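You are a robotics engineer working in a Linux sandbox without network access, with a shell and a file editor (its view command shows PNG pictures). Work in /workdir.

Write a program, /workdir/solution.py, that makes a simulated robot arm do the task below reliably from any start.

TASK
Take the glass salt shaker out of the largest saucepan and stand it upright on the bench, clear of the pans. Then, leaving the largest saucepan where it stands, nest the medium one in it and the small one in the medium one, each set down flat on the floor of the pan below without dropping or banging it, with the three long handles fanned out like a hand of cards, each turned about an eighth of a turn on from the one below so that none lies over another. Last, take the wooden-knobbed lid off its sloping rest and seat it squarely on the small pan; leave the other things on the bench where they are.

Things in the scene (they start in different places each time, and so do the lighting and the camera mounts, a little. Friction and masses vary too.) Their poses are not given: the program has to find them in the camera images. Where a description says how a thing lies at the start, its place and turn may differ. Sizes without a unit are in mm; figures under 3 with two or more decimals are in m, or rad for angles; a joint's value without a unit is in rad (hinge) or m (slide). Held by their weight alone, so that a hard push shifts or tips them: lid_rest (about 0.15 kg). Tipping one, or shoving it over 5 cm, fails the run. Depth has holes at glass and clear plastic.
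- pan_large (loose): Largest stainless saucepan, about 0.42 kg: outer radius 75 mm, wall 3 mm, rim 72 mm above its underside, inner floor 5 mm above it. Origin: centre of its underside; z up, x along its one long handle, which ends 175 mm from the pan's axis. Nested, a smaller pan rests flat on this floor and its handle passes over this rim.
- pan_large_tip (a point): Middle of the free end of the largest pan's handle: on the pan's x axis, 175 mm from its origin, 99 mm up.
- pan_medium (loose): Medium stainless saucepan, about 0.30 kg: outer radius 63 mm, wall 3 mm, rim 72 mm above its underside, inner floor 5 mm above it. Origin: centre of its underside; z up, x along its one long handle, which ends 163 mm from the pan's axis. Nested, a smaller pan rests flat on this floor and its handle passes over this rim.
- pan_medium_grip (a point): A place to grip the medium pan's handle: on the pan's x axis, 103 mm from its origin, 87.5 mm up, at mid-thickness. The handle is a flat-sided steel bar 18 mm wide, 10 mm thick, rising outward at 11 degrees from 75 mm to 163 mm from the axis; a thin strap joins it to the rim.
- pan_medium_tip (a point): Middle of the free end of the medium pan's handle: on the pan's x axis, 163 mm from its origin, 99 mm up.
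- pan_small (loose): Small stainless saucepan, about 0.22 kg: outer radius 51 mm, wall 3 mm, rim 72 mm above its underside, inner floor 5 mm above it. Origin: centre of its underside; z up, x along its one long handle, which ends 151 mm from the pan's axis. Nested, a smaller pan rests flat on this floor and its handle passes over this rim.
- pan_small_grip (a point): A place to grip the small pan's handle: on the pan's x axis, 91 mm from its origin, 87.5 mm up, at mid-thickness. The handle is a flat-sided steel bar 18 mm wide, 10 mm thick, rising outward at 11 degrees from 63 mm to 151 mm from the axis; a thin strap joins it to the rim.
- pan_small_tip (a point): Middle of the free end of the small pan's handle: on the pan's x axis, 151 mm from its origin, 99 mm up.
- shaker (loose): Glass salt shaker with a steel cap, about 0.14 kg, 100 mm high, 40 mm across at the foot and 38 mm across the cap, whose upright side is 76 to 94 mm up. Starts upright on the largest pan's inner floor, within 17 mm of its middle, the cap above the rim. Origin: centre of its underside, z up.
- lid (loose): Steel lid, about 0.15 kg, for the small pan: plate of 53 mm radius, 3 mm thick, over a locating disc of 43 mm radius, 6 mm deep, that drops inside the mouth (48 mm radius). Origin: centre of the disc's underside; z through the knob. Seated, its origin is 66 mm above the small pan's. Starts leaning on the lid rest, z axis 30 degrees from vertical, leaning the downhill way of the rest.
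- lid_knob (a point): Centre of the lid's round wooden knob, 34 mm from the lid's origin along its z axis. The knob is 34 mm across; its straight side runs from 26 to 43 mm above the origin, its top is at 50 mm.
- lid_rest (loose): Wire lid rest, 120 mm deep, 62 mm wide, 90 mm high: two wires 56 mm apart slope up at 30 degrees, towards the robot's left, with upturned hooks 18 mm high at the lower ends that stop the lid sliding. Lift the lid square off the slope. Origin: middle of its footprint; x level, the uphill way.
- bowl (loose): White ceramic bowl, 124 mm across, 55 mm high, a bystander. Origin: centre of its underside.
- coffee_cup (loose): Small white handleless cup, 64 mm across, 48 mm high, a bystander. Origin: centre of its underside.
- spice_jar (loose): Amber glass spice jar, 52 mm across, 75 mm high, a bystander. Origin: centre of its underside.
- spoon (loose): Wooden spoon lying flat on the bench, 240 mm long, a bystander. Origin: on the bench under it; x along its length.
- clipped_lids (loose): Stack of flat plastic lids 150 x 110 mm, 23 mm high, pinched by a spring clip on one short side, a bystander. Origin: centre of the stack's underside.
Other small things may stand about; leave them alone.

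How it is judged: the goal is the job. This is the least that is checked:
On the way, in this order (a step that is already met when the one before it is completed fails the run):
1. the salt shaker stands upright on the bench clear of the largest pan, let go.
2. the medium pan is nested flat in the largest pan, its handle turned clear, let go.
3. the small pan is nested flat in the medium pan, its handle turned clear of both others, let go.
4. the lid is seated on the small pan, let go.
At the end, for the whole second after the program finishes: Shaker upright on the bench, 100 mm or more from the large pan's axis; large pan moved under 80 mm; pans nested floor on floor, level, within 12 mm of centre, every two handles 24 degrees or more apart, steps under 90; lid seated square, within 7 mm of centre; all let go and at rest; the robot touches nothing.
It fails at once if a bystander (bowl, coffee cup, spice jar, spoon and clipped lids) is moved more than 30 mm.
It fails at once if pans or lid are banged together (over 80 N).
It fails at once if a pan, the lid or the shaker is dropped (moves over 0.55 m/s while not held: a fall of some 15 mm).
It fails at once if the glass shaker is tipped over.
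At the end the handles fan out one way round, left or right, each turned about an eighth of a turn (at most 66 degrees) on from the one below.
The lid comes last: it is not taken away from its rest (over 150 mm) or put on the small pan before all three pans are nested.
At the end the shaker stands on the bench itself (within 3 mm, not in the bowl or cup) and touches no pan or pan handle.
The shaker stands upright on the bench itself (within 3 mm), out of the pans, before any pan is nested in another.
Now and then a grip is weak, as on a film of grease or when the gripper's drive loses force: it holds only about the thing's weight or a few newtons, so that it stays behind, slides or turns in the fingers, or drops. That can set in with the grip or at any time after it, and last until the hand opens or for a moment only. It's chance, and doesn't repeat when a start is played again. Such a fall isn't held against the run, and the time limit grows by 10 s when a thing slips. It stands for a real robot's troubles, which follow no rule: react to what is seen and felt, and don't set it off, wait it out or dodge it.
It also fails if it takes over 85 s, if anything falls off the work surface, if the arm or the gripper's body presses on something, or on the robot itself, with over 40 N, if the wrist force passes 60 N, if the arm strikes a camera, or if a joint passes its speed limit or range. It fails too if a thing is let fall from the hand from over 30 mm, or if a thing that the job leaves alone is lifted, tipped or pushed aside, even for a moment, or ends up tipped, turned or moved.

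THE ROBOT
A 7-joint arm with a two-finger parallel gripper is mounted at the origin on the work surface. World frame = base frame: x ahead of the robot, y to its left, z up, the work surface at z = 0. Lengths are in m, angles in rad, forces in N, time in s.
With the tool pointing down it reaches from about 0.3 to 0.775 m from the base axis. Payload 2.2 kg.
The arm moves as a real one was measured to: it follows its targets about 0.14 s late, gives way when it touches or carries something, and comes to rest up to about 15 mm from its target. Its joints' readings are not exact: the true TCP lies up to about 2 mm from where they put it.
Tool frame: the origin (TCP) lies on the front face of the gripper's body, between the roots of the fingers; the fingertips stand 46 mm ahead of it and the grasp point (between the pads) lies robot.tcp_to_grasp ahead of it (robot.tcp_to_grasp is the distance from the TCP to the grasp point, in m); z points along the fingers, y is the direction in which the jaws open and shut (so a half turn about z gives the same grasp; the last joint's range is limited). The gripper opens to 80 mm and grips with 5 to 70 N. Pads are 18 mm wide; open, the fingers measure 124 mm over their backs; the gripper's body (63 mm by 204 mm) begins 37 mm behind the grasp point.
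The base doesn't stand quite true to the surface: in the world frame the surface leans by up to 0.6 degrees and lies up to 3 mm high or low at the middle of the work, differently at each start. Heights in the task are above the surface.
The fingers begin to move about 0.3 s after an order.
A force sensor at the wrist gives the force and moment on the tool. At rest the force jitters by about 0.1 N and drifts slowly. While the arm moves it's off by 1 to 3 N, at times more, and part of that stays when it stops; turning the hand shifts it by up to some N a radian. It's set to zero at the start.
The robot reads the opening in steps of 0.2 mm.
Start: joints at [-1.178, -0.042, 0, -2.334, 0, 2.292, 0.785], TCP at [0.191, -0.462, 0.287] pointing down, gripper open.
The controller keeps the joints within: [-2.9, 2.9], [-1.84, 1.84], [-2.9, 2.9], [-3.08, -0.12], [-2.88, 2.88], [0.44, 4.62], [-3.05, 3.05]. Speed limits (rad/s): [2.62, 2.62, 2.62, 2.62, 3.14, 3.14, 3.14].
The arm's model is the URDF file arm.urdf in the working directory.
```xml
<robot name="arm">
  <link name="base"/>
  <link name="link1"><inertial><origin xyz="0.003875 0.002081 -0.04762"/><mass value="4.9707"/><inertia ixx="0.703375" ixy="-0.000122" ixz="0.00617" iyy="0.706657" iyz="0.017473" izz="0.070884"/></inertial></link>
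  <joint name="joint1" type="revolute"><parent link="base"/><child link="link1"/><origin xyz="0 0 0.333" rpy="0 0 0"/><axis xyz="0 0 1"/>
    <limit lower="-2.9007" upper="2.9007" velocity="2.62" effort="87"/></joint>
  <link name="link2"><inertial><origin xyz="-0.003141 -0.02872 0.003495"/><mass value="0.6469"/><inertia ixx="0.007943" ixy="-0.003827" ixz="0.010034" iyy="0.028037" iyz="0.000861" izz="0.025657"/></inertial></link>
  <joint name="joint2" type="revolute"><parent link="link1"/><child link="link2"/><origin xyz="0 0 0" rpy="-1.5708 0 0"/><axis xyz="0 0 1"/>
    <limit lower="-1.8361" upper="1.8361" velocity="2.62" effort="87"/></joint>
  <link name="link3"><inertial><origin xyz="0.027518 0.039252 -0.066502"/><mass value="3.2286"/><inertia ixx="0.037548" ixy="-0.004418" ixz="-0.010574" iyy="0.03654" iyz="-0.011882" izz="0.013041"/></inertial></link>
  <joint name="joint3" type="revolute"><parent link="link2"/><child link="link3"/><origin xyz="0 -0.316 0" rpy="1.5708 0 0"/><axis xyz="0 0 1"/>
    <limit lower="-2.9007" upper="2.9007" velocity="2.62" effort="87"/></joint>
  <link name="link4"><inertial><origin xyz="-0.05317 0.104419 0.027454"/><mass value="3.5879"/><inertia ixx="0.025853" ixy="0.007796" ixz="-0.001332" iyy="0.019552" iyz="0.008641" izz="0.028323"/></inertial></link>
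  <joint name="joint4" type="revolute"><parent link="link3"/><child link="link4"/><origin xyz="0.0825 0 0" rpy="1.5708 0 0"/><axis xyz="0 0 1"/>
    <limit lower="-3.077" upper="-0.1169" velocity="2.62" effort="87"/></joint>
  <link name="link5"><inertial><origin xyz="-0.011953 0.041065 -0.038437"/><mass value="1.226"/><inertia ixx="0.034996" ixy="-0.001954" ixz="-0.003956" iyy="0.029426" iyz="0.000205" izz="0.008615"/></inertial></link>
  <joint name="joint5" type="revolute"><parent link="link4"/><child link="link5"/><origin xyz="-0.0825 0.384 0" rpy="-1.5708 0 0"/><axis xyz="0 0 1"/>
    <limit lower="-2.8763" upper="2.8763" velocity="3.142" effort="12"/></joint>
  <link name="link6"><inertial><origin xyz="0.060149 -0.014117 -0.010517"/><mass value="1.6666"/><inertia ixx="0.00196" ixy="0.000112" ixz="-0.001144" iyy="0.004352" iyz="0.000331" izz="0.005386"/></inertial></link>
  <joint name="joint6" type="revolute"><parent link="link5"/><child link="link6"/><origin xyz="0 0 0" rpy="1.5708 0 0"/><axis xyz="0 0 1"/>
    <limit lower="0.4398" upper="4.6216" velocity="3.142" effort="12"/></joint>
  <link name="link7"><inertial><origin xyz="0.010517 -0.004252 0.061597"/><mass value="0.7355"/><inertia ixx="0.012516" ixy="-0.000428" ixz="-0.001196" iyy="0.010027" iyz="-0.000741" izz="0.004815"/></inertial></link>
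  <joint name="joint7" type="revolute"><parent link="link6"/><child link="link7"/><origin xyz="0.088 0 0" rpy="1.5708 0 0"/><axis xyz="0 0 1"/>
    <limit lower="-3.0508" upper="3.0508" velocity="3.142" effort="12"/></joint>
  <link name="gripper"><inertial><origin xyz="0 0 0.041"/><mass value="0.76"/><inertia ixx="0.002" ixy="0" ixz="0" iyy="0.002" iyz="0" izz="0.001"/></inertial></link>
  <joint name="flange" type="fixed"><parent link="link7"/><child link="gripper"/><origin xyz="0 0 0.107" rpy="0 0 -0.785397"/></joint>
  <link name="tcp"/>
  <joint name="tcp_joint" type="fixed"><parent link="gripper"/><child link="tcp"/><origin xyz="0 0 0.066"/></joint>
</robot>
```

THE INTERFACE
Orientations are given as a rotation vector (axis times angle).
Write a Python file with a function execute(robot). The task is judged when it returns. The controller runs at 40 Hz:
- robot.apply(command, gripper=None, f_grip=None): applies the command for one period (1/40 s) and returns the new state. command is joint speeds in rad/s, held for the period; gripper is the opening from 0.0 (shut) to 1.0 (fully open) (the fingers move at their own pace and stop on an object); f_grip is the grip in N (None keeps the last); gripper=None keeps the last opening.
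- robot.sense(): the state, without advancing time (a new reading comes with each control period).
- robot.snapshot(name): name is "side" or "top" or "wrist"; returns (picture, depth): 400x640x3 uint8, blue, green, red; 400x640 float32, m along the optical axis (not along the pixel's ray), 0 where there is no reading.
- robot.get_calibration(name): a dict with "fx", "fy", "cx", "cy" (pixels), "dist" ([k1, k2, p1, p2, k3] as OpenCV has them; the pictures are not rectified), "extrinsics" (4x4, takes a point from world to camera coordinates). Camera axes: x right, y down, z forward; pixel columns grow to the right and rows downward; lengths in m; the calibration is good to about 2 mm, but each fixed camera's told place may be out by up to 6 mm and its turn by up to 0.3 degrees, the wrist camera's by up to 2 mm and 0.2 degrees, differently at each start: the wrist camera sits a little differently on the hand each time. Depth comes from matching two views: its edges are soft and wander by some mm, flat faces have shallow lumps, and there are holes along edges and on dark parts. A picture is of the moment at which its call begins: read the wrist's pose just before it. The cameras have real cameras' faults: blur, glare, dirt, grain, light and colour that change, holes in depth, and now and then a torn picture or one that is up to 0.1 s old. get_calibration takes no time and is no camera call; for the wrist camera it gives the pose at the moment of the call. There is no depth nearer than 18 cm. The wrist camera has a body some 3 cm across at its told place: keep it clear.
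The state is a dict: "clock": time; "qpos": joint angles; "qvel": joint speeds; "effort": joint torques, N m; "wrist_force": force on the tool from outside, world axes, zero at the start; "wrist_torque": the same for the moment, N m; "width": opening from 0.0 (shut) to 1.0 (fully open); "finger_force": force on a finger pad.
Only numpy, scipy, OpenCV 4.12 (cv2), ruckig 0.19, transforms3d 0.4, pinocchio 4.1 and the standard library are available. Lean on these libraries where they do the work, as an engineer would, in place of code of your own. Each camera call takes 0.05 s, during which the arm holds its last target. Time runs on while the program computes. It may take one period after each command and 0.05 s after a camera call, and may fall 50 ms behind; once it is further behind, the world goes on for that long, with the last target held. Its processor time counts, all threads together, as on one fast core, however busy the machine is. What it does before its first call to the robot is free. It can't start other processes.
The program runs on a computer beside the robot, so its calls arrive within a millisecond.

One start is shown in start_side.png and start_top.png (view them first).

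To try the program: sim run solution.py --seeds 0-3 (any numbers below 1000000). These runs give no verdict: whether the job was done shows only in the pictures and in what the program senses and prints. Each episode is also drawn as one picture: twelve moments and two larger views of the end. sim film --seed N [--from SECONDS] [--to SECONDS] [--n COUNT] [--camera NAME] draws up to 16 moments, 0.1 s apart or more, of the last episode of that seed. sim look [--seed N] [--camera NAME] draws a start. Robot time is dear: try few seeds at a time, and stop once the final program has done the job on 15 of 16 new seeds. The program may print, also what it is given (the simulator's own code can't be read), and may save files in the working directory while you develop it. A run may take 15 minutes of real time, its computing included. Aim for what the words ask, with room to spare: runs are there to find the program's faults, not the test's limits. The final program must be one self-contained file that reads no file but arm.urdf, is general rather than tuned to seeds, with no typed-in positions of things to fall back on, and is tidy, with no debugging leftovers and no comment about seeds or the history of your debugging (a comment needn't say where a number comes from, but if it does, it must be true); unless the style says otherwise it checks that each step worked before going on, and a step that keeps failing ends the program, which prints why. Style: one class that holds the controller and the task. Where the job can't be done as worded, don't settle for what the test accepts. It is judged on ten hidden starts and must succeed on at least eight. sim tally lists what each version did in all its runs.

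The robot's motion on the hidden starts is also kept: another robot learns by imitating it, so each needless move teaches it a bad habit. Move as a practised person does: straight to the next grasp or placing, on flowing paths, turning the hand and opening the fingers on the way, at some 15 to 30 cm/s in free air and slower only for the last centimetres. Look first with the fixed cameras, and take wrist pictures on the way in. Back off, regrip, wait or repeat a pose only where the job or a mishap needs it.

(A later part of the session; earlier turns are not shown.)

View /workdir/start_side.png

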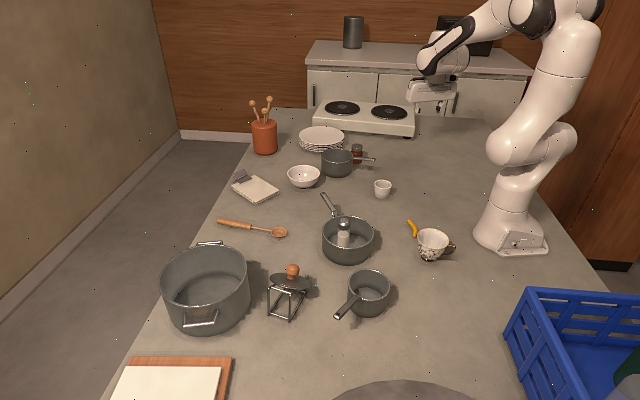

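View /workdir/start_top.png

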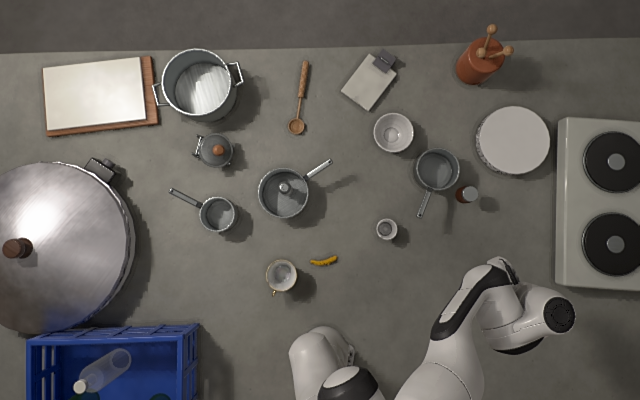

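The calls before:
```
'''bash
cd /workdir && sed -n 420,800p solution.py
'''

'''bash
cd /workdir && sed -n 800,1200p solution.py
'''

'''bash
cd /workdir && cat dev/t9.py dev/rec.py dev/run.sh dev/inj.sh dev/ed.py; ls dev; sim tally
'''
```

```text
        return points[seen], cv2.blur(pictures[-1], (3, 3))[seen].astype(float)

    def survey(self):
        """Find the bench, the things and the clutter from above."""
        points, colours = self.top_view()
        flat = points[(np.abs(points - [0.5, 0, 0]) < [0.3, 0.45, 0.025]).all(axis=1)][::7]
        for _ in range(4):
            self.bench = np.linalg.lstsq(np.c_[flat[:, :2], np.ones(len(flat))], flat[:, 2])[0]
            miss = self.above_bench(flat)
            flat = flat[np.abs(miss) < 2.5 * miss.std()]
        heights = self.height_map(points)
        for thing in self.things:
            score, thing.pose = self.detect(thing, heights)
            if score < 0.28:
                raise Mishap(thing, "can't be found")

        self.large_from_above = self.large.pose.copy()

        # What stands up and is neither a known thing nor the soft fringe of one is clutter.
        heights[self.footprints(self.things, grow=3)] = 0
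        blobs = ndimage.label(~(heights < 0.015))[0]
        heights[(blobs > 0) & ~np.isin(blobs, blobs[~self.footprints(self.things, grow=7)])] = 0
        self.clutter = np.vstack([
            np.insert(np.argwhere(heights[::2, ::2] > z - 0.005) * 2 * CELL + MAP_CORNER, 2, z, axis=1)
            for z in np.arange(0.025, 0.23, 0.01)])

        # Flat things hardly show in depth, but differ from the bench in hue.
        hue = colours / (colours.sum(axis=1, keepdims=True) + 30)
        hue -= hue.mean(axis=1, keepdims=True)
        tinted = np.linalg.norm(hue - np.median(hue, axis=0), axis=1) > 0.06
        self.busy = ~(heights < 0.015)
        self.busy[self.cells_of(points[tinted, :2])] = True
        self.busy |= self.footprint(self.lid, self.lid.pose)  # the rest is under it

    def footprint(self, thing, pose):
        """The map cells that a thing at `pose` covers."""
        mask = np.zeros(MAP_SHAPE, bool)
        mask[self.cells_of(self.to_world(pose, thing.points)[:, :2])] = True
        return mask

    def footprints(self, things, grow=1):
        masks = [self.footprint(thing, thing.pose) for thing in things]
        return ndimage.binary_dilation(np.any(masks, axis=0), iterations=grow)

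    def detect(self, thing, heights):
        """The best match for a thing in a height map, as (score from 0 to 1, rough pose)."""
        def circle(radius, count=24):
            turn = np.linspace(0, 2 * np.pi, count, endpoint=False)
            return radius * np.c_[np.cos(turn), np.sin(turn)]

        def share(places, offsets, expected):
            """For each place, the share of the offsets at about their expected heights."""
            seen = heights[self.cells_of(places[:, None] + offsets)]
            return np.mean((np.abs(seen - expected) < 0.012) + 0.5 * np.isnan(seen), axis=1)

        def places_where(mask):
            return np.argwhere(mask) * CELL + MAP_CORNER

        def pose_at(xy, height, yaw=0.0, tilt=(0.0, 0.0)):
            return np.array([*xy, self.bench @ [*xy, 1] + height, yaw, *tilt])

        matches = [(0.0, None)]
        if thing.has_handle:
            cells = np.hypot(*np.mgrid[-24:25, -24:25]) * CELL
            bands = [np.abs(cells - thing.radius - out) < 0.003 for out in (-0.001, -0.016, 0.014)]
            ridge = sum(weight * band / band.sum() for weight, band in zip((1, -.5, -.5), bands))
            ring = cv2.filter2D(np.clip(np.nan_to_num(heights, nan=0.03), 0, 0.06), -1, ridge) / 0.05
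            for xy in places_where((ring == ndimage.maximum_filter(ring, 9)) & (ring > 0.3)):
                yaws = np.radians(np.arange(0, 360, 2))
                along = thing.radius + np.linspace(0.012, 0.092, 11)
                bars = xy + np.c_[np.cos(yaws), np.sin(yaws)][:, None] * along[:, None]
                seen = heights[self.cells_of(bars)]
                handle = np.mean(((seen > 0.065) & (seen < 0.125)) + 0.5 * np.isnan(seen), axis=1)
                best = np.argmax(ndimage.gaussian_filter1d(handle, 2, mode="wrap"))
                matches.append((ring[self.cells_of(xy)] * handle[best], pose_at(xy, 0, yaws[best])))
        elif thing is self.shaker:
            places = places_where((heights > 0.08) & (heights < 0.125))
            places = places[np.linalg.norm(places - self.large.pose[:2], axis=1) < 0.045]
            # If the cap gives no depth, the wrist camera will find it near the pan's middle.
            xy = np.median(places, axis=0) if len(places) >= 10 else self.large.pose[:2]
            matches.append((1.0, pose_at(xy, FLOOR)))
        else:
            places = places_where((heights > 0.09) & (heights < 0.135))
            crown = ndimage.median_filter(np.nan_to_num(heights), 3)[self.cells_of(places)]
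            plate = np.insert(np.vstack([circle(0.030, 12), circle(0.044)]), 2, 0.011, axis=1)
            knob = np.insert(circle(0.008, 6), 2, 0.049, axis=1)
            for downhill in np.radians(np.arange(-130, -49, 10)) if len(places) else []:
                leaning = np.r_[0, 0, 0, downhill, self.lean(downhill, LID_LEAN)]
                centre = self.to_world(leaning, knob).mean(axis=0)
                top, ring = (self.to_world(leaning, part) - centre for part in (knob, plate))
                ring = ring[np.linalg.norm(ring[:, :2], axis=1) > 0.023]
                score = np.prod([share(places, part[:, :2], crown[:, None] + part[:, 2])
                                 for part in (top, ring)], axis=0)
                best = score.argmax()
                matches.append((score[best], pose_at(places[best] - centre[:2],
                                                     crown[best] - centre[2], downhill, leaning[4:])))
        return max(matches, key=lambda match: match[0])

    def wrist_view(self):
        """The wrist camera's pose, its depth picture and the points in it that aren't bench."""
        self.tick(lead=DT)  # the target stands still during the call
        camera = self.camera_pose("wrist")
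        depth = self.robot.snapshot("wrist")[1]
        coarse = depth[::3, ::3]
        points = self.rays["wrist"][coarse > 0] * coarse[coarse > 0, None]
        points = points @ camera[:3, :3].T + camera[:3, 3]
        heights = self.above_bench(points)
        level = np.median(np.r_[heights[np.abs(heights) < 0.02], 0.0])
        return camera, depth, points[heights > level + 0.003]

    def project(self, camera, points):
        """Wrist pixels (column, row) and depths of points, and which of them can have a reading."""
        lens = self.robot.get_calibration("wrist")
        seen = (points - camera[:3, 3]) @ camera[:3, :3]
        plane = seen[:, :2] / np.maximum(seen[:, 2:], 0.01)
        plane *= 1 + lens["dist"][0] * np.minimum(np.sum(plane ** 2, axis=1, keepdims=True), 2)
        pixels = np.rint(plane * [lens["fx"], lens["fy"]] + [lens["cx"], lens["cy"]]).astype(int)
        inside = (pixels >= 0).all(axis=1) & (pixels < [640, 400]).all(axis=1)
        return pixels, seen[:, 2], inside & (seen[:, 2] > 0.183)

    def fit(self, thing, pose, view, leeway=0.3):
        """Refine a thing's pose on a wrist view (point-to-plane ICP), its yaw by up to `leeway`.
        Returns (support, pose); the support is 0 if the thing isn't there."""
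        camera, depth, points = view
        size = np.linalg.norm(thing.points, axis=1).max()
        points = points[np.linalg.norm(points - pose[:3], axis=1) < size + 0.02]
        sight = self.to_local(pose, camera[:3, 3]) - thing.points
        facing = np.sum(sight * thing.normals, axis=1) / np.linalg.norm(sight, axis=1)
        surface, normals = thing.points[facing > 0], thing.normals[facing > 0]
        tree = cKDTree(surface, balanced_tree=False)
        points = points[::len(points) // 2500 + 1]
        gap = tree.query(self.to_local(pose, points), distance_upper_bound=0.025)[0]
        own = np.ones(len(points), bool)
        for other in self.things:
            if other is not thing and np.linalg.norm(other.pose[:2] - pose[:2]) < 0.2:
                rival = cKDTree(self.to_world(other.pose, other.points[::2]), balanced_tree=False)
                own &= rival.query(points, distance_upper_bound=0.006)[0] >= gap - 0.002
        points, sample = points[own], points[own & np.isfinite(gap)]
        sample = sample[::len(sample) // 900 + 1]

        # The yaw, and the tilt of the shaker's cap, hardly show in the surface: hold them.
        steady = np.diag([0.01] * 3 + [1e3 if thing is self.shaker else 1e-3] * 2 + [1e3])
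        position, rotation = pose[:3].copy(), self.rotation(pose)
        for gate in np.repeat([0.025, 0.015, 0.009, 0.005], 4):
            local = (sample - position) @ rotation
            gap, nearest = tree.query(local, distance_upper_bound=gate)
            local, nearest, gap = local[gap < gate], nearest[gap < gate], gap[gap < gate, None]
            if len(local) < 60:
                return 0, pose
            apart = local - surface[nearest]
            normal = np.where(gap > 0.004, apart / (gap + 1e-9), normals[nearest])
            miss = np.sum(apart * normal, axis=1)
            J = np.c_[normal, np.cross(local, normal)]
            weighted = J.T / (1 + (3 * miss / gate) ** 2)
            step = np.linalg.solve(weighted @ J + steady, weighted @ miss)
            position, rotation = position + rotation @ step[:3], rotation @ pin.exp3(step[3:])
        pose = self.pose_from(position, rotation, pose[3])
        if thing.has_handle:
            pose[3] += self.handle_turn(thing, self.to_local(pose, points), leeway)
        elif np.linalg.norm(pose[4:]) > 3 * LEVEL:  # a round thing's x axis is the way it leans
            pose[3] += self.wrap(np.arctan2(-pose[4], pose[5]) - pose[3])

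        # The fit stands if the camera sees the surface rather than through it.
        solid = (facing > 0.3) & (thing.points[:, 2] > (0.08 if thing is self.shaker else 0))
        pixels, expected, inside = self.project(camera, self.to_world(pose, thing.points[solid]))
        seen = depth[pixels[inside, 1], pixels[inside, 0]]
        beyond = (seen - expected[inside])[seen > 0]
        matched, missing = np.sum(np.abs(beyond) < 0.004), np.sum(beyond > 0.006)
        return (matched - 3 * missing if matched > 60 and missing < 0.25 * matched else 0), pose

    def handle_turn(self, pan, points, leeway):
        """How far the handle seen in `points` (in the pan's frame) is turned from the x axis."""
        radius, turn = np.hypot(points[:, 0], points[:, 1]), np.arctan2(points[:, 1], points[:, 0])
        out = radius - pan.radius
        top = self.handle_point(pan.radius, 0)[2] + out * HANDLE_SLOPE + 0.005
        bar = (out > 0.016) & (out < 0.096) & (np.abs(points[:, 2] - top) < 0.003) & (np.abs(turn) < leeway)
        radius, turn = radius[bar], turn[bar]
        # Take the direction that is covered over the greatest length.
        best, length = None, 2
        for trial in np.unique(np.round(turn * 20)) / 20:
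            across = self.wrap(turn - trial)
            along = np.abs(across) * radius < 0.006
            covered = len(np.unique(np.round(radius[along] / 0.008)))
            if covered > length:
                best, length = trial + np.median(across[np.abs(across) * radius < 0.024]), covered
        return 0.0 if best is None else best

    def in_view(self, thing):
        """Whether the wrist camera would get depth on a thing's grip and on its base."""
        marks = self.to_world(thing.pose, np.array([thing.grips[0] + [0, 0, 0.016], [0, 0, 0]]))
        return self.project(self.camera_pose("wrist"), marks)[2].all()

    def measure(self, things, pictures=8):
        """Fix poses from wrist pictures, moving on meanwhile. A picture may be late or torn, so
        two must agree. Returns the last view if they did for all the things, else None."""
        fits = {thing: [] for thing in things}
        for _ in range(pictures):
            view = self.wrist_view()
            for thing, earlier in list(fits.items()):
                support, pose = self.fit(thing, thing.pose, view)
                self.tick()
                if not support:
                    continue
                for other in earlier:
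                    apart = pose - other
                    if np.linalg.norm(apart[:3]) < 0.0012 and np.abs(apart[3:]).max() < 0.05:
                        thing.pose = (pose + other) / 2
                        if np.linalg.norm(thing.pose[4:]) < LEVEL:
                            thing.pose[4:] = 0
                        del fits[thing]
                        break
                earlier.append(pose)
            if not fits:
                return view
        return None

    def align_maps(self, view):
        """Shift what the top camera found onto the wrist camera's better view of the large pan."""
        shift = self.large.pose[:3] - self.large_from_above[:3]
        self.bench[2] += self.above_bench(self.large.pose[:3])
        self.clutter += np.r_[shift[:2], self.large.pose[2]]
        for thing in (self.medium, self.small, self.lid):
            thing.pose[:3] += shift
        self.busy = ndimage.shift(self.busy, shift[:2] / CELL, order=0, mode="nearest")
        self.busy |= (self.height_map(view[2]) > 0.006) & ~self.footprints(self.things, grow=5)
        self.aligned = True

    def search(self, thing, view):
        """Look for a thing, lying any way up to a steep tilt, among the points of a wrist view
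        that nothing else accounts for. Returns whether it was found."""
        fits = [self.fit(thing, self.fit(thing, thing.pose, view, np.pi)[1], view)]
        points = view[2][self.above_bench(view[2]) > 0.008]
        others = self.obstacles(thing, self.poses())
        points = points[np.isinf(others.query(points, distance_upper_bound=0.009)[0])]
        cells = self.cells_of(points[:, :2])
        stray = np.zeros(MAP_SHAPE, bool)
        stray[cells] = True
        labels = ndimage.label(ndimage.binary_dilation(stray, iterations=2))[0][cells]
        leans = [(0.0, 0.0)] + [self.lean(way, angle)
                                for angle in (0.4, 0.8) for way in np.radians(np.arange(0, 360, 45))]
        for label in np.argsort(-np.bincount(labels))[:2]:
            if np.sum(labels == label) < 60 or any(support for support, _ in fits):
                break
            middle = points[labels == label].mean(axis=0)
            for lean in leans[:1] if thing is self.shaker else leans:
                pose = np.r_[0, 0, 0, thing.pose[3], lean]
                shown = thing.normals @ self.rotation(pose).T @ (view[0][:3, 3] - middle) > 0.08
                if thing is self.shaker:
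                    shown &= thing.points[:, 2] > 0.09
                pose[:3] = middle - self.to_world(pose, thing.points[shown]).mean(axis=0)
                fits.append(self.fit(thing, self.fit(thing, pose, view, np.pi)[1], view))
        support, pose = max(fits, key=lambda fit: fit[0])
        if support:
            thing.pose = pose
        return support > 0

    # ------------------------------------------------------------------ planning

    def poses(self):
        return {thing: thing.pose for thing in self.things}

    def obstacles(self, moving, poses):
        """A search tree of everything that a moving thing and the hand must keep clear of."""
        others = [self.to_world(pose, thing.points[::3])
                  for thing, pose in poses.items() if thing is not moving]
        return cKDTree(np.vstack([self.clutter, *others]), balanced_tree=False)

    def clearance(self, tree, outline, start, end=None, enough=0.02):
        """The least gap between the obstacles and an outline taken straight from start to end."""
        end = start if end is None else end
        travel = np.linalg.norm(end[:3] - start[:3]) + 0.15 * abs(end[3] - start[3])
        points = np.vstack([self.to_world(pose, outline)
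                            for pose in np.linspace(start, end, int(np.ceil(travel / 0.018)) + 1)])
        return min(tree.query(points, distance_upper_bound=enough)[0].min(), enough)

    def goal_of(self, thing, poses, fan):
        """Where a pan or the lid belongs, on the pan below it."""
        base = poses[self.below[thing]]
        if thing is self.lid:
            return np.r_[self.to_world(base, np.array([0, 0, LID_SEAT])), base[3:]]
        return np.r_[base[:3] + [0, 0, FLOOR], base[3] + fan, 0, 0]

    def in_place(self, thing):
        pose = thing.pose
        if thing is self.shaker:
            return (abs(self.above_bench(pose[:3])) < 0.006 and not pose[4:].any()
                    and np.linalg.norm(pose[:2] - self.large.pose[:2]) > 0.11)
        miss = pose - self.goal_of(thing, self.poses(), self.fan)
        if abs(miss[2]) > 0.0035 or np.linalg.norm(miss[4:]) > LEVEL:
            return False
        if thing is self.lid:
            return np.linalg.norm(miss[:2]) < 0.0065
        return np.linalg.norm(miss[:2]) < 0.011 and abs(self.wrap(miss[3])) < np.radians(10)

    def ways_to_move(self, thing, poses, goal):
        """The ways to hold a thing from where it is to its goal, as
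        (penalty for tight room, hold, hand at the pick, hand at the goal)."""
        def tightness(outline, start, end=None):
            return 30 * (1 - self.clearance(tree, outline, start, end) / 0.02) ** 2

        pose, tree = poses[thing], self.obstacles(thing, poses)
        hand = self.hand_outline(thing.width + FINGER_ROOM)
        half_turns, crowding = np.pi * np.arange(-2, 3), 0.0
        if thing.has_handle:
            handle = thing.outline[thing.outline[:, 0] > thing.radius + 0.04]
            crowding = 2 * tightness(handle, goal + 0.08 * UP, goal)
            turns = self.wrap(goal[3] - pose[3]) + 2 * np.pi * np.arange(-1, 2)
            # Leaning over the pan, the hand reaches a handle that lies close to the base.
            options = [(0.5 * rank + 15 * upright, Hold(point, yaw, upright), turns)
                       for (rank, point), yaw, upright
                       in product(enumerate(thing.grips), half_turns, (0.0, 0.35))]
        else:
            turns = [0.0, -0.6, 0.6, -1.2, 1.2] if thing is self.shaker else [0.0]
            options = [(0.0, Hold(thing.grips[0], yaw - pose[3], 0.0), turns)
                       for yaw in np.radians(np.arange(-180, 271, 22.5))]
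            # With the jaws across the slope the hand may lean less than the lid: it reaches further.
            slope = np.linalg.norm(pose[4:])
            if slope > 3 * LEVEL:
                options += [(3 * share, Hold(thing.grips[0], yaw, share * slope), [0.0, -0.8, 0.8])
                            for share, yaw in product((0.5, 1.0), half_turns)]
        ways = []
        for penalty, hold, turns in options:
            pick = self.hand_for(pose, hold)
            penalty += crowding + 8 * self.stretch(pick)
            if penalty == np.inf:
                continue
            penalty += tightness(hand, pick)
            for turn in turns:
                place = self.hand_for(np.r_[goal[:3], pose[3] + turn, goal[4:]], hold)
                stretch = self.stretch(place)
                if stretch < np.inf:
                    ways.append((penalty + 8 * stretch + tightness(hand, place), hold, pick, place))
        return ways

    def plan(self, todo):
        """Choose the fan and the holds that leave most room and turn the hand least.
        Returns a (hold, hand at the pick, hand at the goal) for each thing."""
        def effort(turn):
            return abs(turn) + 0.2 * turn ** 2

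        best = (np.inf, None, None)
        for fan in FANS if self.medium in todo else [self.fan]:
            if best[0] < 15 and abs(fan) != FANS[0]:
                break
            poses = self.poses()
            routes = [(40 * abs(abs(fan) - FANS[0]), self.destination()[3], [])]
            for thing in todo:
                goal = thing.pose if thing is self.shaker else self.goal_of(thing, poses, fan)
                routes = [min(((cost + penalty + effort(pick[3] - yaw) + effort(place[3] - pick[3]),
                                place[3], steps + [(hold, pick, place)])
                               for cost, yaw, steps in routes), key=lambda route: route[0])
                          for penalty, hold, pick, place in self.ways_to_move(thing, poses, goal)
                          if routes]
                poses[thing] = goal
                if thing is self.shaker:
                    del poses[thing]
            for cost, _, steps in routes:
                if cost < best[0]:
                    best = (cost, fan, steps)
        if best[2] is None:
            raise Failure(f"no grip within reach lets the job go on from the {todo[0].name}")
        self.fan = best[1]
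        return best[2]

    def carried_outline(self, thing, droop=0.0):
        """The hand and the thing in it, swung down by `droop`, in the hand's frame."""
        hold = self.hold._replace(upright=self.hold.upright - droop)
        return np.vstack([self.to_local(self.hand_for(np.zeros(6), hold), thing.outline),
                          self.hand_outline(thing.width + FINGER_ROOM)])

    @staticmethod
    def room(mask):
        """Each map cell's distance from the cells of a mask."""
        return ndimage.distance_transform_edt(~mask) * CELL

    @staticmethod
    def distances_from(place):
        return np.linalg.norm(np.dstack(np.indices(MAP_SHAPE)) * CELL + MAP_CORNER - place[:2], axis=2)

    def free_spot(self, thing, yaw, cost):
        """The hand's pose for standing the held thing on bare bench where a cost map is least."""
```

```text
        """The hand's pose for standing the held thing on bare bench where a cost map is least."""
        others = [other for other in self.things if other is not thing]
        taken = ndimage.binary_opening(self.busy, np.ones((2, 2))) | self.footprints(others)
        room, from_base = self.room(taken), self.distances_from(np.zeros(2))
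        cost = cost + 6 * np.maximum(max(0.06, thing.radius + 0.025) - room, 0)
        cost[(room < max(0.04, thing.radius + 0.012)) | (from_base < 0.35) | (from_base > 0.72)] = np.inf
        tree, outline = self.obstacles(thing, self.poses()), self.carried_outline(thing)
        for index in np.argsort(cost, axis=None)[:min(np.isfinite(cost).sum(), 4000):8]:
            spot = np.array(np.unravel_index(index, MAP_SHAPE)) * CELL + MAP_CORNER
            hand = self.hand_for(np.r_[spot, self.bench @ [*spot, 1], yaw - self.hold.yaw, 0, 0], self.hold)
            if self.reachable(hand) and self.clearance(tree, outline, hand) > 0.015:
                return hand
        raise Failure(f"there is no free place on the bench for the {thing.name}")

    def shaker_cost(self, later):
        """A cost map for the shaker: on the way to the medium pan, and out of the later moves' way."""
        swept, nested = np.zeros(MAP_SHAPE, bool), np.zeros(MAP_SHAPE, bool)
        for pan, (hold, pick, place) in zip((self.medium, self.small), later):
            nested |= self.footprint(pan, self.thing_in(place, hold))
            for hand in np.linspace(pick, place, 12):
                swept |= self.footprint(pan, self.thing_in(hand, hold))
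        from_large = self.distances_from(self.large.pose)
        cost = (1.5 * from_large + self.distances_from(later[0][1])
                + 4 * np.maximum(0.05 - self.room(swept), 0))
        cost[(from_large < 0.135) | (self.room(nested) < 0.06)
             | (self.distances_from(self.lid.pose) < 0.14)] = np.inf
        return cost

    def way_out(self, thing, start, tree, outline):
        """Waypoints that free a thing to be lifted: off its slope, out from under a handle."""
        way = [start]
        if thing.pose[4:].any():
            way.append(start + np.r_[0.025 * self.rotation(thing.pose)[:, 2], 0, 0, 0])
        if thing is self.shaker:
            return way
        low = way[-1] + 0.006 * UP
        need = min(0.009, self.clearance(tree, outline, low) - 0.001)
        best = (self.clearance(tree, outline, low, low + 0.11 * UP), way)
        for far, heading in product(np.arange(0.012, 0.09, 0.012), np.radians(np.arange(0, 360, 30))):
            if best[0] >= need:
                break
            aside = low + far * np.array([np.cos(heading), np.sin(heading), 0, 0, 0, 0])
            gap = self.clearance(tree, outline, low, aside, need)
            if gap > best[0]:
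                gap = min(gap, self.clearance(tree, outline, aside, aside + 0.11 * UP, need))
                best = max(best, (gap, way + [low, aside]), key=lambda option: option[0])
        return best[1]

    def overlap(self, tree, outline, corner, paces):
        """For how many seconds the two legs of a corner (three poses) may run together."""
        first, second = (self.timing(a, b, pace) for a, b, pace in zip(corner, corner[1:], paces))
        for seconds in (0.8, 0.65, 0.5, 0.4):
            if seconds > 0.72 * min(first.duration, second.duration):
                continue
            curve = [corner[0] + (corner[1] - corner[0]) * first.at_time(first.duration - seconds + t)[0][0]
                     + (corner[2] - corner[1]) * second.at_time(t)[0][0]
                     for t in np.linspace(0, seconds, 7)]
            gaps = [self.clearance(tree, outline, pose, enough=0.013) for pose in curve]
            if min(gaps) >= min(gaps[0], gaps[-1]) - 0.001:
                return seconds
        return 0.3

    def carry_path(self, thing, start, end, outline):
        """The legs up and over to above `end`, as low as is clear, as (pose, pace, overlap)."""
        tree = self.obstacles(thing, self.poses())
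        way = self.way_out(thing, start, tree, outline)
        for height in max(way[-1][2], end[2] + 0.02) + np.arange(0.016, 0.16, 0.008):
            up, over = (np.r_[pose[:2], height, pose[3], end[4:]] for pose in (way[-1], end))
            if all(self.clearance(tree, outline, *span) > 0.018
                   for span in ((up,), (over,), (up, over))):
                break
        return ([(pose, CAREFUL, 0.25) for pose in way[1:]]
                + [(up, TRAVEL, self.overlap(tree, outline, (way[-1], up, over), (TRAVEL, TRAVEL))),
                   (over, TRAVEL, self.overlap(tree, outline, (up, over, end), (TRAVEL, CAREFUL)))])

    # ------------------------------------------------------------------ handling

    def gap(self):
        return self.state["width"] * MAX_OPENING

    def has_hold_of(self, thing):
        return abs(self.gap() - thing.width) < 0.005 and self.opening == 0

    def view_pose(self, hand):
        return np.r_[hand[:2], max(hand[2], 0.085) + VIEW_RISE, hand[3], 0, 0]

    def twist_felt(self, pan):
        """The recent moments at the wrist, as shares of that of the pan held out level."""
        twist = -np.cos(self.hold.yaw) * 9.81 * pan.mass * 0.8 * self.hold.point[0]
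        return (np.array(self.moments) - self.empty_moment) / twist, twist

    def watch_hold(self):
        if not self.has_hold_of(self.held):
            raise Mishap(self.held, "slipped out of the fingers")

    def watch_grip(self):
        """Raise a Mishap if the thing being carried has left the fingers or is giving way in them."""
        self.watch_hold()
        thing, moved = self.held, self.planned() - self.picked_at
        if self.state["finger_force"] < 0.4 * thing.force and np.linalg.norm(moved[:3]) < 0.03:
            raise Mishap(thing, "was held too weakly")
        # A pan held out by its handle twists the wrist, and that twist goes when it swings down.
        # The sensor's zero wanders as the hand turns, so the zero is followed slowly.
        if thing.has_handle and not thing.pose[4:].any() and moved[2] > 0.018:
            felt, twist = self.twist_felt(thing)
            if felt[-2:].max() < 0.4:
                raise Mishap(thing, "turned in the fingers")
            self.empty_moment += np.clip(0.2 * (felt[-1] - 1) * twist, -0.015, 0.015)

    def pick(self, thing, hold):
        """Look at a thing on the way in, come down on it and start closing the fingers."""
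        self.until(lambda: not self.legs or (self.time_left() < 1.05 and self.in_view(thing)))
        view = self.measure([thing] if self.aligned else [self.large, thing])
        if view is None:
            raise Mishap(thing, "isn't where it was expected")
        self.until(lambda: self.time_left() < 0.7)
        grasp = self.hand_for(thing.pose, hold)
        grasp[3] = self.destination()[3] + self.wrap(grasp[3] - self.destination()[3])
        if not self.reachable(grasp):
            raise Mishap(thing, "needs another grip")
        if np.linalg.norm(grasp[4:]) > LEVEL:
            self.go(grasp + np.r_[0.03 * self.rotation(grasp)[:, 2], 0, 0, 0])
            self.until(lambda: self.time_left() < 0.45)
        self.go(grasp, DESCENT)
        free = np.median(self.lifts)

        def watch():
            if self.lifts[-1] - free > PRESS:
                self.halt()
                raise Mishap(thing, "was in the fingers' way")

        self.until(lambda: self.time_left() < 0.3, watch)
        self.opening, self.grip_force = 0.0, thing.force
        self.until(lambda: not self.legs, watch)
        self.hold, self.picked_at = hold, grasp
        self.empty_moment = np.mean(list(self.moments)[-4:])
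        if not self.aligned:
            self.align_maps(view)

    def secure(self, thing):
        """Wait for the fingers to close on a thing; a weak grip is let go and taken again."""
        for _ in range(MAX_TRIES):
            self.opening = 0.0
            firm = self.until(lambda: self.state["finger_force"] > 0.8 * thing.force, timeout=0.8)
            if not self.has_hold_of(thing):
                break
            if firm:
                self.held = thing
                return
            self.opening = thing.width + FINGER_ROOM
            self.until(lambda: self.gap() > thing.width + 0.005, timeout=1.0)
        raise Mishap(thing, "couldn't be gripped")

    def follow(self, path, watch):
        for pose, pace, overlap in path:
            self.go(pose, pace)
            self.until(lambda: self.time_left() < overlap, watch)

    def lower(self, thing, end, watch):
        """Lower the held thing to `end`, or until it is felt to rest. `watch` is called until it
        is over its place: from there on, down is the best way even if the grip weakens."""
        def aloft():
            over = np.linalg.norm((self.planned() - end)[:2]) < 0.004
            self.watch_hold() if over else watch()

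        free = np.median(self.lifts)
        self.go(end + 0.005 * UP, CAREFUL)
        self.until(lambda: self.time_left() < 0.2 or self.lifts[-1] - free > PRESS, aloft)
        self.settle(thing, end, min(np.median(list(self.lifts)[-5:]), free + 2))

    def settle(self, thing, end, free):
        """Creep down the last bit, until the wrist's force has risen from `free` by the thing's
        weight and a little more; while it is still too high, press harder."""
        def resting():
            low = self.hand_pose()[2] < end[2] + 0.004
            return self.lifts[-1] - free > (9.81 * thing.mass + 1.5 if low else PRESS - 2)

        self.go(end - 0.010 * UP, CREEP)
        self.until(lambda: not self.legs or resting())
        self.halt()

    def let_go(self, thing):
        """Start opening the fingers."""
        self.held = None
        self.opening = thing.width + FINGER_ROOM
        self.tick()

    def withdraw(self, thing):
        """Start rising from a thing once the fingers are off it."""
        self.until(lambda: self.gap() > thing.width + 0.006, timeout=1.5)
        self.go(self.view_pose(self.destination()) + 0.012 * UP)
        self.until(lambda: self.time_left() < 0.5)

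    def transfer(self, thing, steps):
        """Pick a thing up and set it down where it belongs."""
        hold, _, place = steps[0]
        self.pick(thing, hold)
        if thing is self.shaker:
            end = self.free_spot(thing, place[3], self.shaker_cost(steps[1:]))
        else:
            goal = self.goal_of(thing, self.poses(), self.fan)
            turn = self.wrap(goal[3] + hold.yaw - place[3]) if thing.has_handle else 0.0
            goal[3] = place[3] + turn - hold.yaw
            end = self.hand_for(goal, hold)
        path = self.carry_path(thing, self.picked_at, end, self.carried_outline(thing))
        self.secure(thing)
        self.follow(path, self.watch_grip)
        self.lower(thing, end, self.watch_grip)
        if thing.has_handle and self.rest[2] > end[2] + 0.008:
            raise Mishap(thing, f"wouldn't go into the {self.below[thing].name}")
        thing.pose = self.thing_in(end, hold)
        self.let_go(thing)

    def confirm(self, thing):
        """Look back, on the way out, at a thing just set down."""
        self.until(lambda: self.in_view(thing), timeout=0.5)
        if self.measure([thing]) is None or not self.in_place(thing):
            raise Mishap(thing, "isn't in its place")

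    # ------------------------------------------------------------------ recovery

    def droop_of(self, pan):
        """How far a pan has swung down in the fingers, going by the twist that is left."""
        felt = np.clip(np.median(self.twist_felt(pan)[0][-7:]), 0, 1)
        return np.arccos(felt * np.sin(HANGING)) + HANGING - np.pi / 2

    def on_edge(self, pan, end, droop):
        """The hand's pose when a pan that will stand at hand pose `end` is up on its far edge."""
        standing = self.thing_in(end, self.hold)
        edge = np.array([-pan.radius, 0, 0])
        tipped = np.r_[self.to_world(standing, edge), standing[3], self.lean(standing[3], -droop)]
        return np.r_[self.to_world(tipped, self.hold.point - edge), end[3:]]

    def lay_down(self, pan, end):
        """Lower a drooping pan onto its edge, then loosen the grip and let it down on that edge."""
        free = np.median(self.lifts)
        self.go(np.r_[self.destination()[:2], end[2:]], SEEK)
        self.until(lambda: not self.legs or self.lifts[-1] - free > 5, self.watch_hold)
        self.halt()
        self.grip_force = LOOSE_GRIP
        arc = np.array([self.on_edge(pan, end, droop) for droop in np.linspace(HANGING, 0, 9)])
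        touch = np.array([np.interp(-self.rest[2], -arc[:, 2], column) for column in arc.T])
        arc[:, :2] += (self.rest - touch)[:2]
        way = [pose + 0.003 * UP for pose in arc[::2] if pose[2] < self.rest[2] - 0.004]
        self.follow([(pose, SEEK, 0.25) for pose in way], self.watch_hold)
        self.settle(pan, arc[-1], free)

    def put_aside(self, thing):
        """Set down a thing that is badly held: where it came from, or on the nearest bare bench."""
        here, end = self.destination(), self.picked_at
        droop = 0.0
        if thing.has_handle and not thing.pose[4:].any():
            self.until(lambda: False, self.watch_hold, timeout=0.2)  # let the swing die down
            droop = self.droop_of(thing)
        if np.linalg.norm((here - end)[:2]) < 0.03 and not (thing.has_handle and thing.pose[4:].any()):
            path = [(np.r_[end[:2], here[2], end[3:]], CAREFUL, 0.3)]
        else:
            hanging = self.thing_in(here, self.hold._replace(upright=self.hold.upright - droop))
            end = self.free_spot(thing, here[3], self.distances_from(hanging))
            touch = self.on_edge(thing, end, droop)
            tree, outline = self.obstacles(thing, self.poses()), self.carried_outline(thing, droop)
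            for height in max(here[2], touch[2] + 0.025) + np.arange(0, 0.18, 0.015):
                up, over = (np.r_[pose[:2], height, end[3:]] for pose in (here, touch))
                if self.clearance(tree, outline, up, over) > 0.012:
                    break
            path = [(up, CAREFUL, 0.3), (over, CAREFUL, 0.3)]
        self.follow(path, self.watch_hold)
        if thing.has_handle:
            self.lay_down(thing, end)
        else:
            self.lower(thing, end, self.watch_hold)

    def recover(self, thing):
        """After a mishap: empty the hand safely, and find the thing and the pan it goes in."""
        self.brake()
        if self.held:
            try:
                self.watch_hold()
                self.put_aside(thing)
                thing.pose = self.thing_in(self.rest, self.hold)
            except Mishap:
                self.brake()
                if np.linalg.norm((self.rest - self.picked_at)[:2]) > 0.03:
                    below = self.thing_in(self.rest, self.hold)
                    thing.pose = np.r_[below[:2], self.bench @ [*below[:2], 1], below[3], 0, 0]
        self.let_go(thing)
        self.until(lambda: self.gap() > thing.width + 0.010, timeout=1.5)
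        here = self.destination()
        self.go(np.r_[here[:2], max(here[2], 0.2), here[3], 0, 0])
        self.until(lambda: self.time_left() < 0.4)
        self.opening = MAX_OPENING
        for height in (0.23, 0.31, 0.39):
            above = np.r_[self.to_world(thing.pose, thing.grips[0] / 2)[:2], height, here[3], 0, 0]
            above[3] = self.easy_yaw(above)
            while not self.reachable(above) and np.linalg.norm(above[:2]) > 0.5:
                above[:2] *= 0.97
            self.go(above)
            self.until(lambda: not self.legs)
            if self.search(thing, self.wrist_view()) and self.measure([thing]) is not None:
                break
        else:
            raise Failure(f"the {thing.name} is lost, or lies so that it can't be picked up")

        # The pans under it may have been nudged.
        stack = self.things[:self.things.index(self.below[thing]) + 1] if thing in self.below else []
        if stack and self.in_view(stack[-1]):
            before = stack[-1].pose
            self.measure(stack[-1:], pictures=3)
            for pan in stack[:-1]:
                pan.pose[:2] += (stack[-1].pose - before)[:2]

    @staticmethod
    def easy_yaw(hand):
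        """The nearest yaw that keeps the last joint well inside its range."""
        middle = np.arctan2(hand[1], hand[0]) + np.pi / 4
        return np.clip(hand[3], middle - 2.7, middle + 2.7)

    # ------------------------------------------------------------------ the task

    def run(self):
        for _ in range(MAX_TRIES):
            try:
                self.survey()
                break
            except Mishap as mishap:
                reason = mishap
        else:
            raise Failure(reason)

        todo, placed = [self.shaker, self.medium, self.small, self.lid], None
        while todo or placed:
            try:
                steps = self.plan(todo) if todo else None
                if placed:
                    self.withdraw(placed)
                if todo:
                    self.opening = todo[0].width + FINGER_ROOM
                    self.go(self.view_pose(steps[0][1]))
                if placed:
                    self.confirm(placed)
                    placed = None
                if todo:
                    self.transfer(todo[0], steps)
                    placed = todo.pop(0)
            except Mishap as mishap:
                thing = mishap.thing
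                self.tries[thing] += 1
                print(f"At {self.state['clock']:.1f} s {mishap}.")
                self.recover(thing)
                todo, placed = [other for other in todo if other is not thing], None
                if not self.in_place(thing):
                    if self.tries[thing] >= MAX_TRIES:
                        raise Failure(f"{mishap}, after {MAX_TRIES} tries") from None
                    todo.insert(0, thing)
        self.until(lambda: not self.legs)


def execute(robot):
    try:
        PanNester(robot).run()
    except Failure as reason:
        print(f"Stopped: {reason}.")
```

```text
import sys,time; sys.path.insert(0,'.')
from solution import *
from armsim import Fake
import pickle
from scipy.optimize import minimize
np.set_printoptions(precision=1,suppress=True,linewidth=220)
c=PanNester(Fake()); out=pickle.load(open('data/droop.pkl','rb')); ims=[]
for n,hold,h,cam,D,e,_ in out:
    pan=c.medium if n[0]=='m' else c.small; hold=Hold(*hold); R=pan.radius
    d,z=hold[0][0]+R,hold[0][2]; L=np.hypot(d,z); th=np.degrees(np.arcsin(min(1,(z+e)/L))-np.arctan2(z,d))
    depth=D[::3,::3]; P=(c.rays['wrist']*depth[...,None])@cam[:3,:3].T+cam[:3,3]; far=np.linalg.norm(P-h[:3],axis=2)
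    vote=np.where((depth==0)|(far<.13),1.,np.where(far>.2,-1.,0)); vote[96:]=0; vote=cv2.resize(vote,None,fx=3,fy=3)[1:401,1:641]
    t=np.linspace(0,2*np.pi,32,endpoint=False); body=np.array([[R*np.cos(a),R*np.sin(a),z] for a in t for z in (0,RIM)])
    bar=np.array([c.handle_point(R,o)+[0,y,z] for o in (.012,.1) for a,b in ((.009,0),(.0075,.003),(.004,.005)) for y in (-a,a) for z in (-b,b)])
    def ren(x):
        H=hold._replace(point=hold.point+np.array(x[1:])/1e3,upright=-np.radians(x[0])); p=c.thing_in(h,H); m=np.zeros((400,640),'u1')
        for part in (body,bar): cv2.fillConvexPoly(m,cv2.convexHull(c.project(cam,c.to_world(p,part))[0].astype('i4')),1)
        return m
    f=lambda x:-cv2.mean(vote,ren(x))[0]*cv2.countNonZero(ren(x))
    res=[]
    t0=time.time()
    for free in ([0],[0,1],[0,1,2],[0,1,2,3]):
        x=min(([a,s,0,0] for a in range(0,65,5) for s in ((0,10,20) if 1 in free else (0,))),key=f); x=np.array(x,float)
        def g(u): y=x.copy(); y[free]=u; return f(y)
        u=minimize(g,x[free],method='Nelder-Mead',options=dict(initial_simplex=x[free]+np.vstack([np.zeros(len(free)),3*np.eye(len(free))]),xatol=.2,fatol=20)).x; res.append(u); x[free]=u
    print(n,round(np.cos(hold[1])),round(th,1),*res,round(time.time()-t0,2))
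    im=np.uint8(np.dstack([vote*100+100]*3)); im[cv2.morphologyEx(ren(x),cv2.MORPH_GRADIENT,np.ones((3,3)))>0]=(0,0,255); ims.append(cv2.resize(im,None,fx=.7,fy=.7))
cv2.imwrite('dev/a.png',np.vstack([np.hstack(ims[i:i+3]) for i in range(0,12,3)]))

# ---- dev recorder
import pickle as _pk, os as _os, time as _tm, traceback as _tb
_exec=execute
def execute(robot):
    np.set_printoptions(precision=1,suppress=True,linewidth=200)
    L=dict(log=[],pics=[],fits=[],ev=[],cal={}); C=[None]; hook=globals().get('HOOK')
    class P:
        def __getattr__(s,a): return getattr(robot,a)
        def sense(s): return s.mask(robot.sense())
        def mask(s,st): return dict(st,finger_force=L['mask']) if L.get('mask') and st['finger_force']>1 else st
        def apply(s,c,g=None,f=None):
            o=C[0]
            if hook: g,f=hook(o,L,g,f)
            st=robot.apply(c,g,f); L['log'].append(dict(st,cmd=c,plan=o.planned(.025),held=o.held and o.held.name,g=g,mom=o.moments[-1],hold=o.hold and tuple(o.hold),empty=o.empty_moment,picked=o.picked_at)); return s.mask(st)
        def snapshot(s,n):
            st=robot.sense(); cal=robot.get_calibration(n); r=robot.snapshot(n); L['pics'].append((n,st,cal,cv2.imencode('.jpg',r[0])[1] if 0 else None,(r[1]*2e4).clip(0,65535).astype('u2'))); return r
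    def wrap(n):
        f=getattr(PanNester,n)
        def g(self,*a,**k):
            C[0]=self; t=robot.sense()['clock']; t0=_tm.process_time(); r='EXC'
            try: r=f(self,*a,**k); return r
            finally:
                nm=[x.name for x in a if isinstance(x,Thing)]; dt=(_tm.process_time()-t0)*1e3
                if n=='fit':
                    L['fits'].append((len(L['pics'])-1,nm[0],a[1].copy(),r)); x=int(r[0]),np.r_[r[1][:3]*1e3,np.degrees(r[1][3:])]
                elif n=='plan': x=np.degrees(self.fan),[np.degrees([s[1][3],s[2][3]]) for s in r] if not isinstance(r,str) else r
                elif n=='carry_path': x=[(p[:3]*1e3,b) for p,_,b in r] if not isinstance(r,str) else r
                elif n=='lower': x=r,(self.rest-a[1])[:3]*1e3
                elif n=='survey': x=[np.r_[t.pose[:3]*1e3,np.degrees(t.pose[3:])] for t in self.things if t.pose is not None]
                else: x='EXC' if isinstance(r,str) else ''
                L['ev'].append(f"{t:6.2f}-{robot.sense()['clock']:6.2f} {n} {nm} {dt:.0f}ms {x}".replace('array',''))
        setattr(PanNester,n,g)
    for n in 'survey fit plan carry_path free_spot pick secure follow lower withdraw recover search put_aside lay_down'.split():
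        if hasattr(PanNester,n): wrap(n)
    try: _exec(P())
    except Exception: print(_tb.format_exc())
    finally:
        o=C[0]; L['clutter']=o.clutter; L['busy']=o.busy; L['final']={t.name:t.pose for t in o.things}; L['bench']=o.bench
        k=len(_os.listdir('runs'))
        while 1:
            try: open(f'runs/r{k}.pkl','x'); break
            except FileExistsError: k+=1
        _pk.dump(L,open(f'runs/r{k}.pkl','wb')); open(f'ev/r{k}.txt','w').write('\n'.join(L['ev'])+'\n')
        print('record',k,'pics',len(L['pics']),'final (from large):',*[np.r_[(t.pose-o.large.pose)[:3]*1e3,np.degrees(o.wrap(t.pose[3]-o.large.pose[3]))] for t in o.things[1:]])
#!/bin/bash
cd /workdir; cat solution.py $2 dev/rec.py > dev/recorded.py; sim run dev/recorded.py --seeds $1
#!/bin/bash
cd /workdir; rm -f dev/claim*; echo "$2" > dev/scen.json; dev/run.sh $1 dev/inject.py
s=open('/workdir/solution.py').read()
def rep(a,b):
    global s
    assert s.count(a)>=1,a
    s=s.replace(a,b)
def between(a,b,new):
    global s
    i=s.index(a); j=s.index(b,i); s=s[:i]+new+s[j:]
def save(): open('/workdir/solution.py','w').write(s)
a.png
armsim.py
b.png
claim0
claim1
claim2
claim3
dips.py
droop.py
droop_tail.py
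ed.py
fit.py
grab.py
ident.py
inj.sh
inject.py
marg.py
plot.py
prof.py
program.py
rec.py
recorded.py
refit.py
run.sh
scen.json
stale.py
t1.py
t2.py
t3.py
t4.py
t5.py
t6.py
t7.py
t8.py
t9.py
tq.py
util.py
v2.py
v3.py
view.py
version 1, dev/grab.py: 10 runs, on seeds 0-9; peak wrist force 0 N, highest fall 0 mm, largest shift of a thing to be left alone 0 mm
version 2, dev/ident.py: 1 runs, on seeds 0; peak wrist force 1 N, highest fall 0 mm, largest shift of a thing to be left alone 0 mm
version 3, dev/recorded.py: 1 runs, on seeds 0; peak wrist force 6 N, highest fall 0 mm, largest shift of a thing to be left alone 1 mm
version 4, dev/recorded.py: 4 runs, on seeds 1-4; peak wrist force 7 N, highest fall 0 mm, largest shift of a thing to be left alone 0 mm
version 5, dev/recorded.py: 4 runs, on seeds 1-4; peak wrist force 8 N, highest fall 0 mm, largest shift of a thing to be left alone 3 mm
version 6, dev/recorded.py: 4 runs, on seeds 5-8; peak wrist force 26 N, highest fall 25 mm, largest shift of a thing to be left alone 2 mm
version 7, dev/recorded.py: 4 runs, on seeds 5-8; peak wrist force 48 N, highest fall 95 mm, largest shift of a thing to be left alone 23 mm
version 8, dev/droop.py: 2 runs, on seeds 3,5; peak wrist force 6 N, highest fall 0 mm, largest shift of a thing to be left alone 0 mm
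The program as it stands hasn't run.
```

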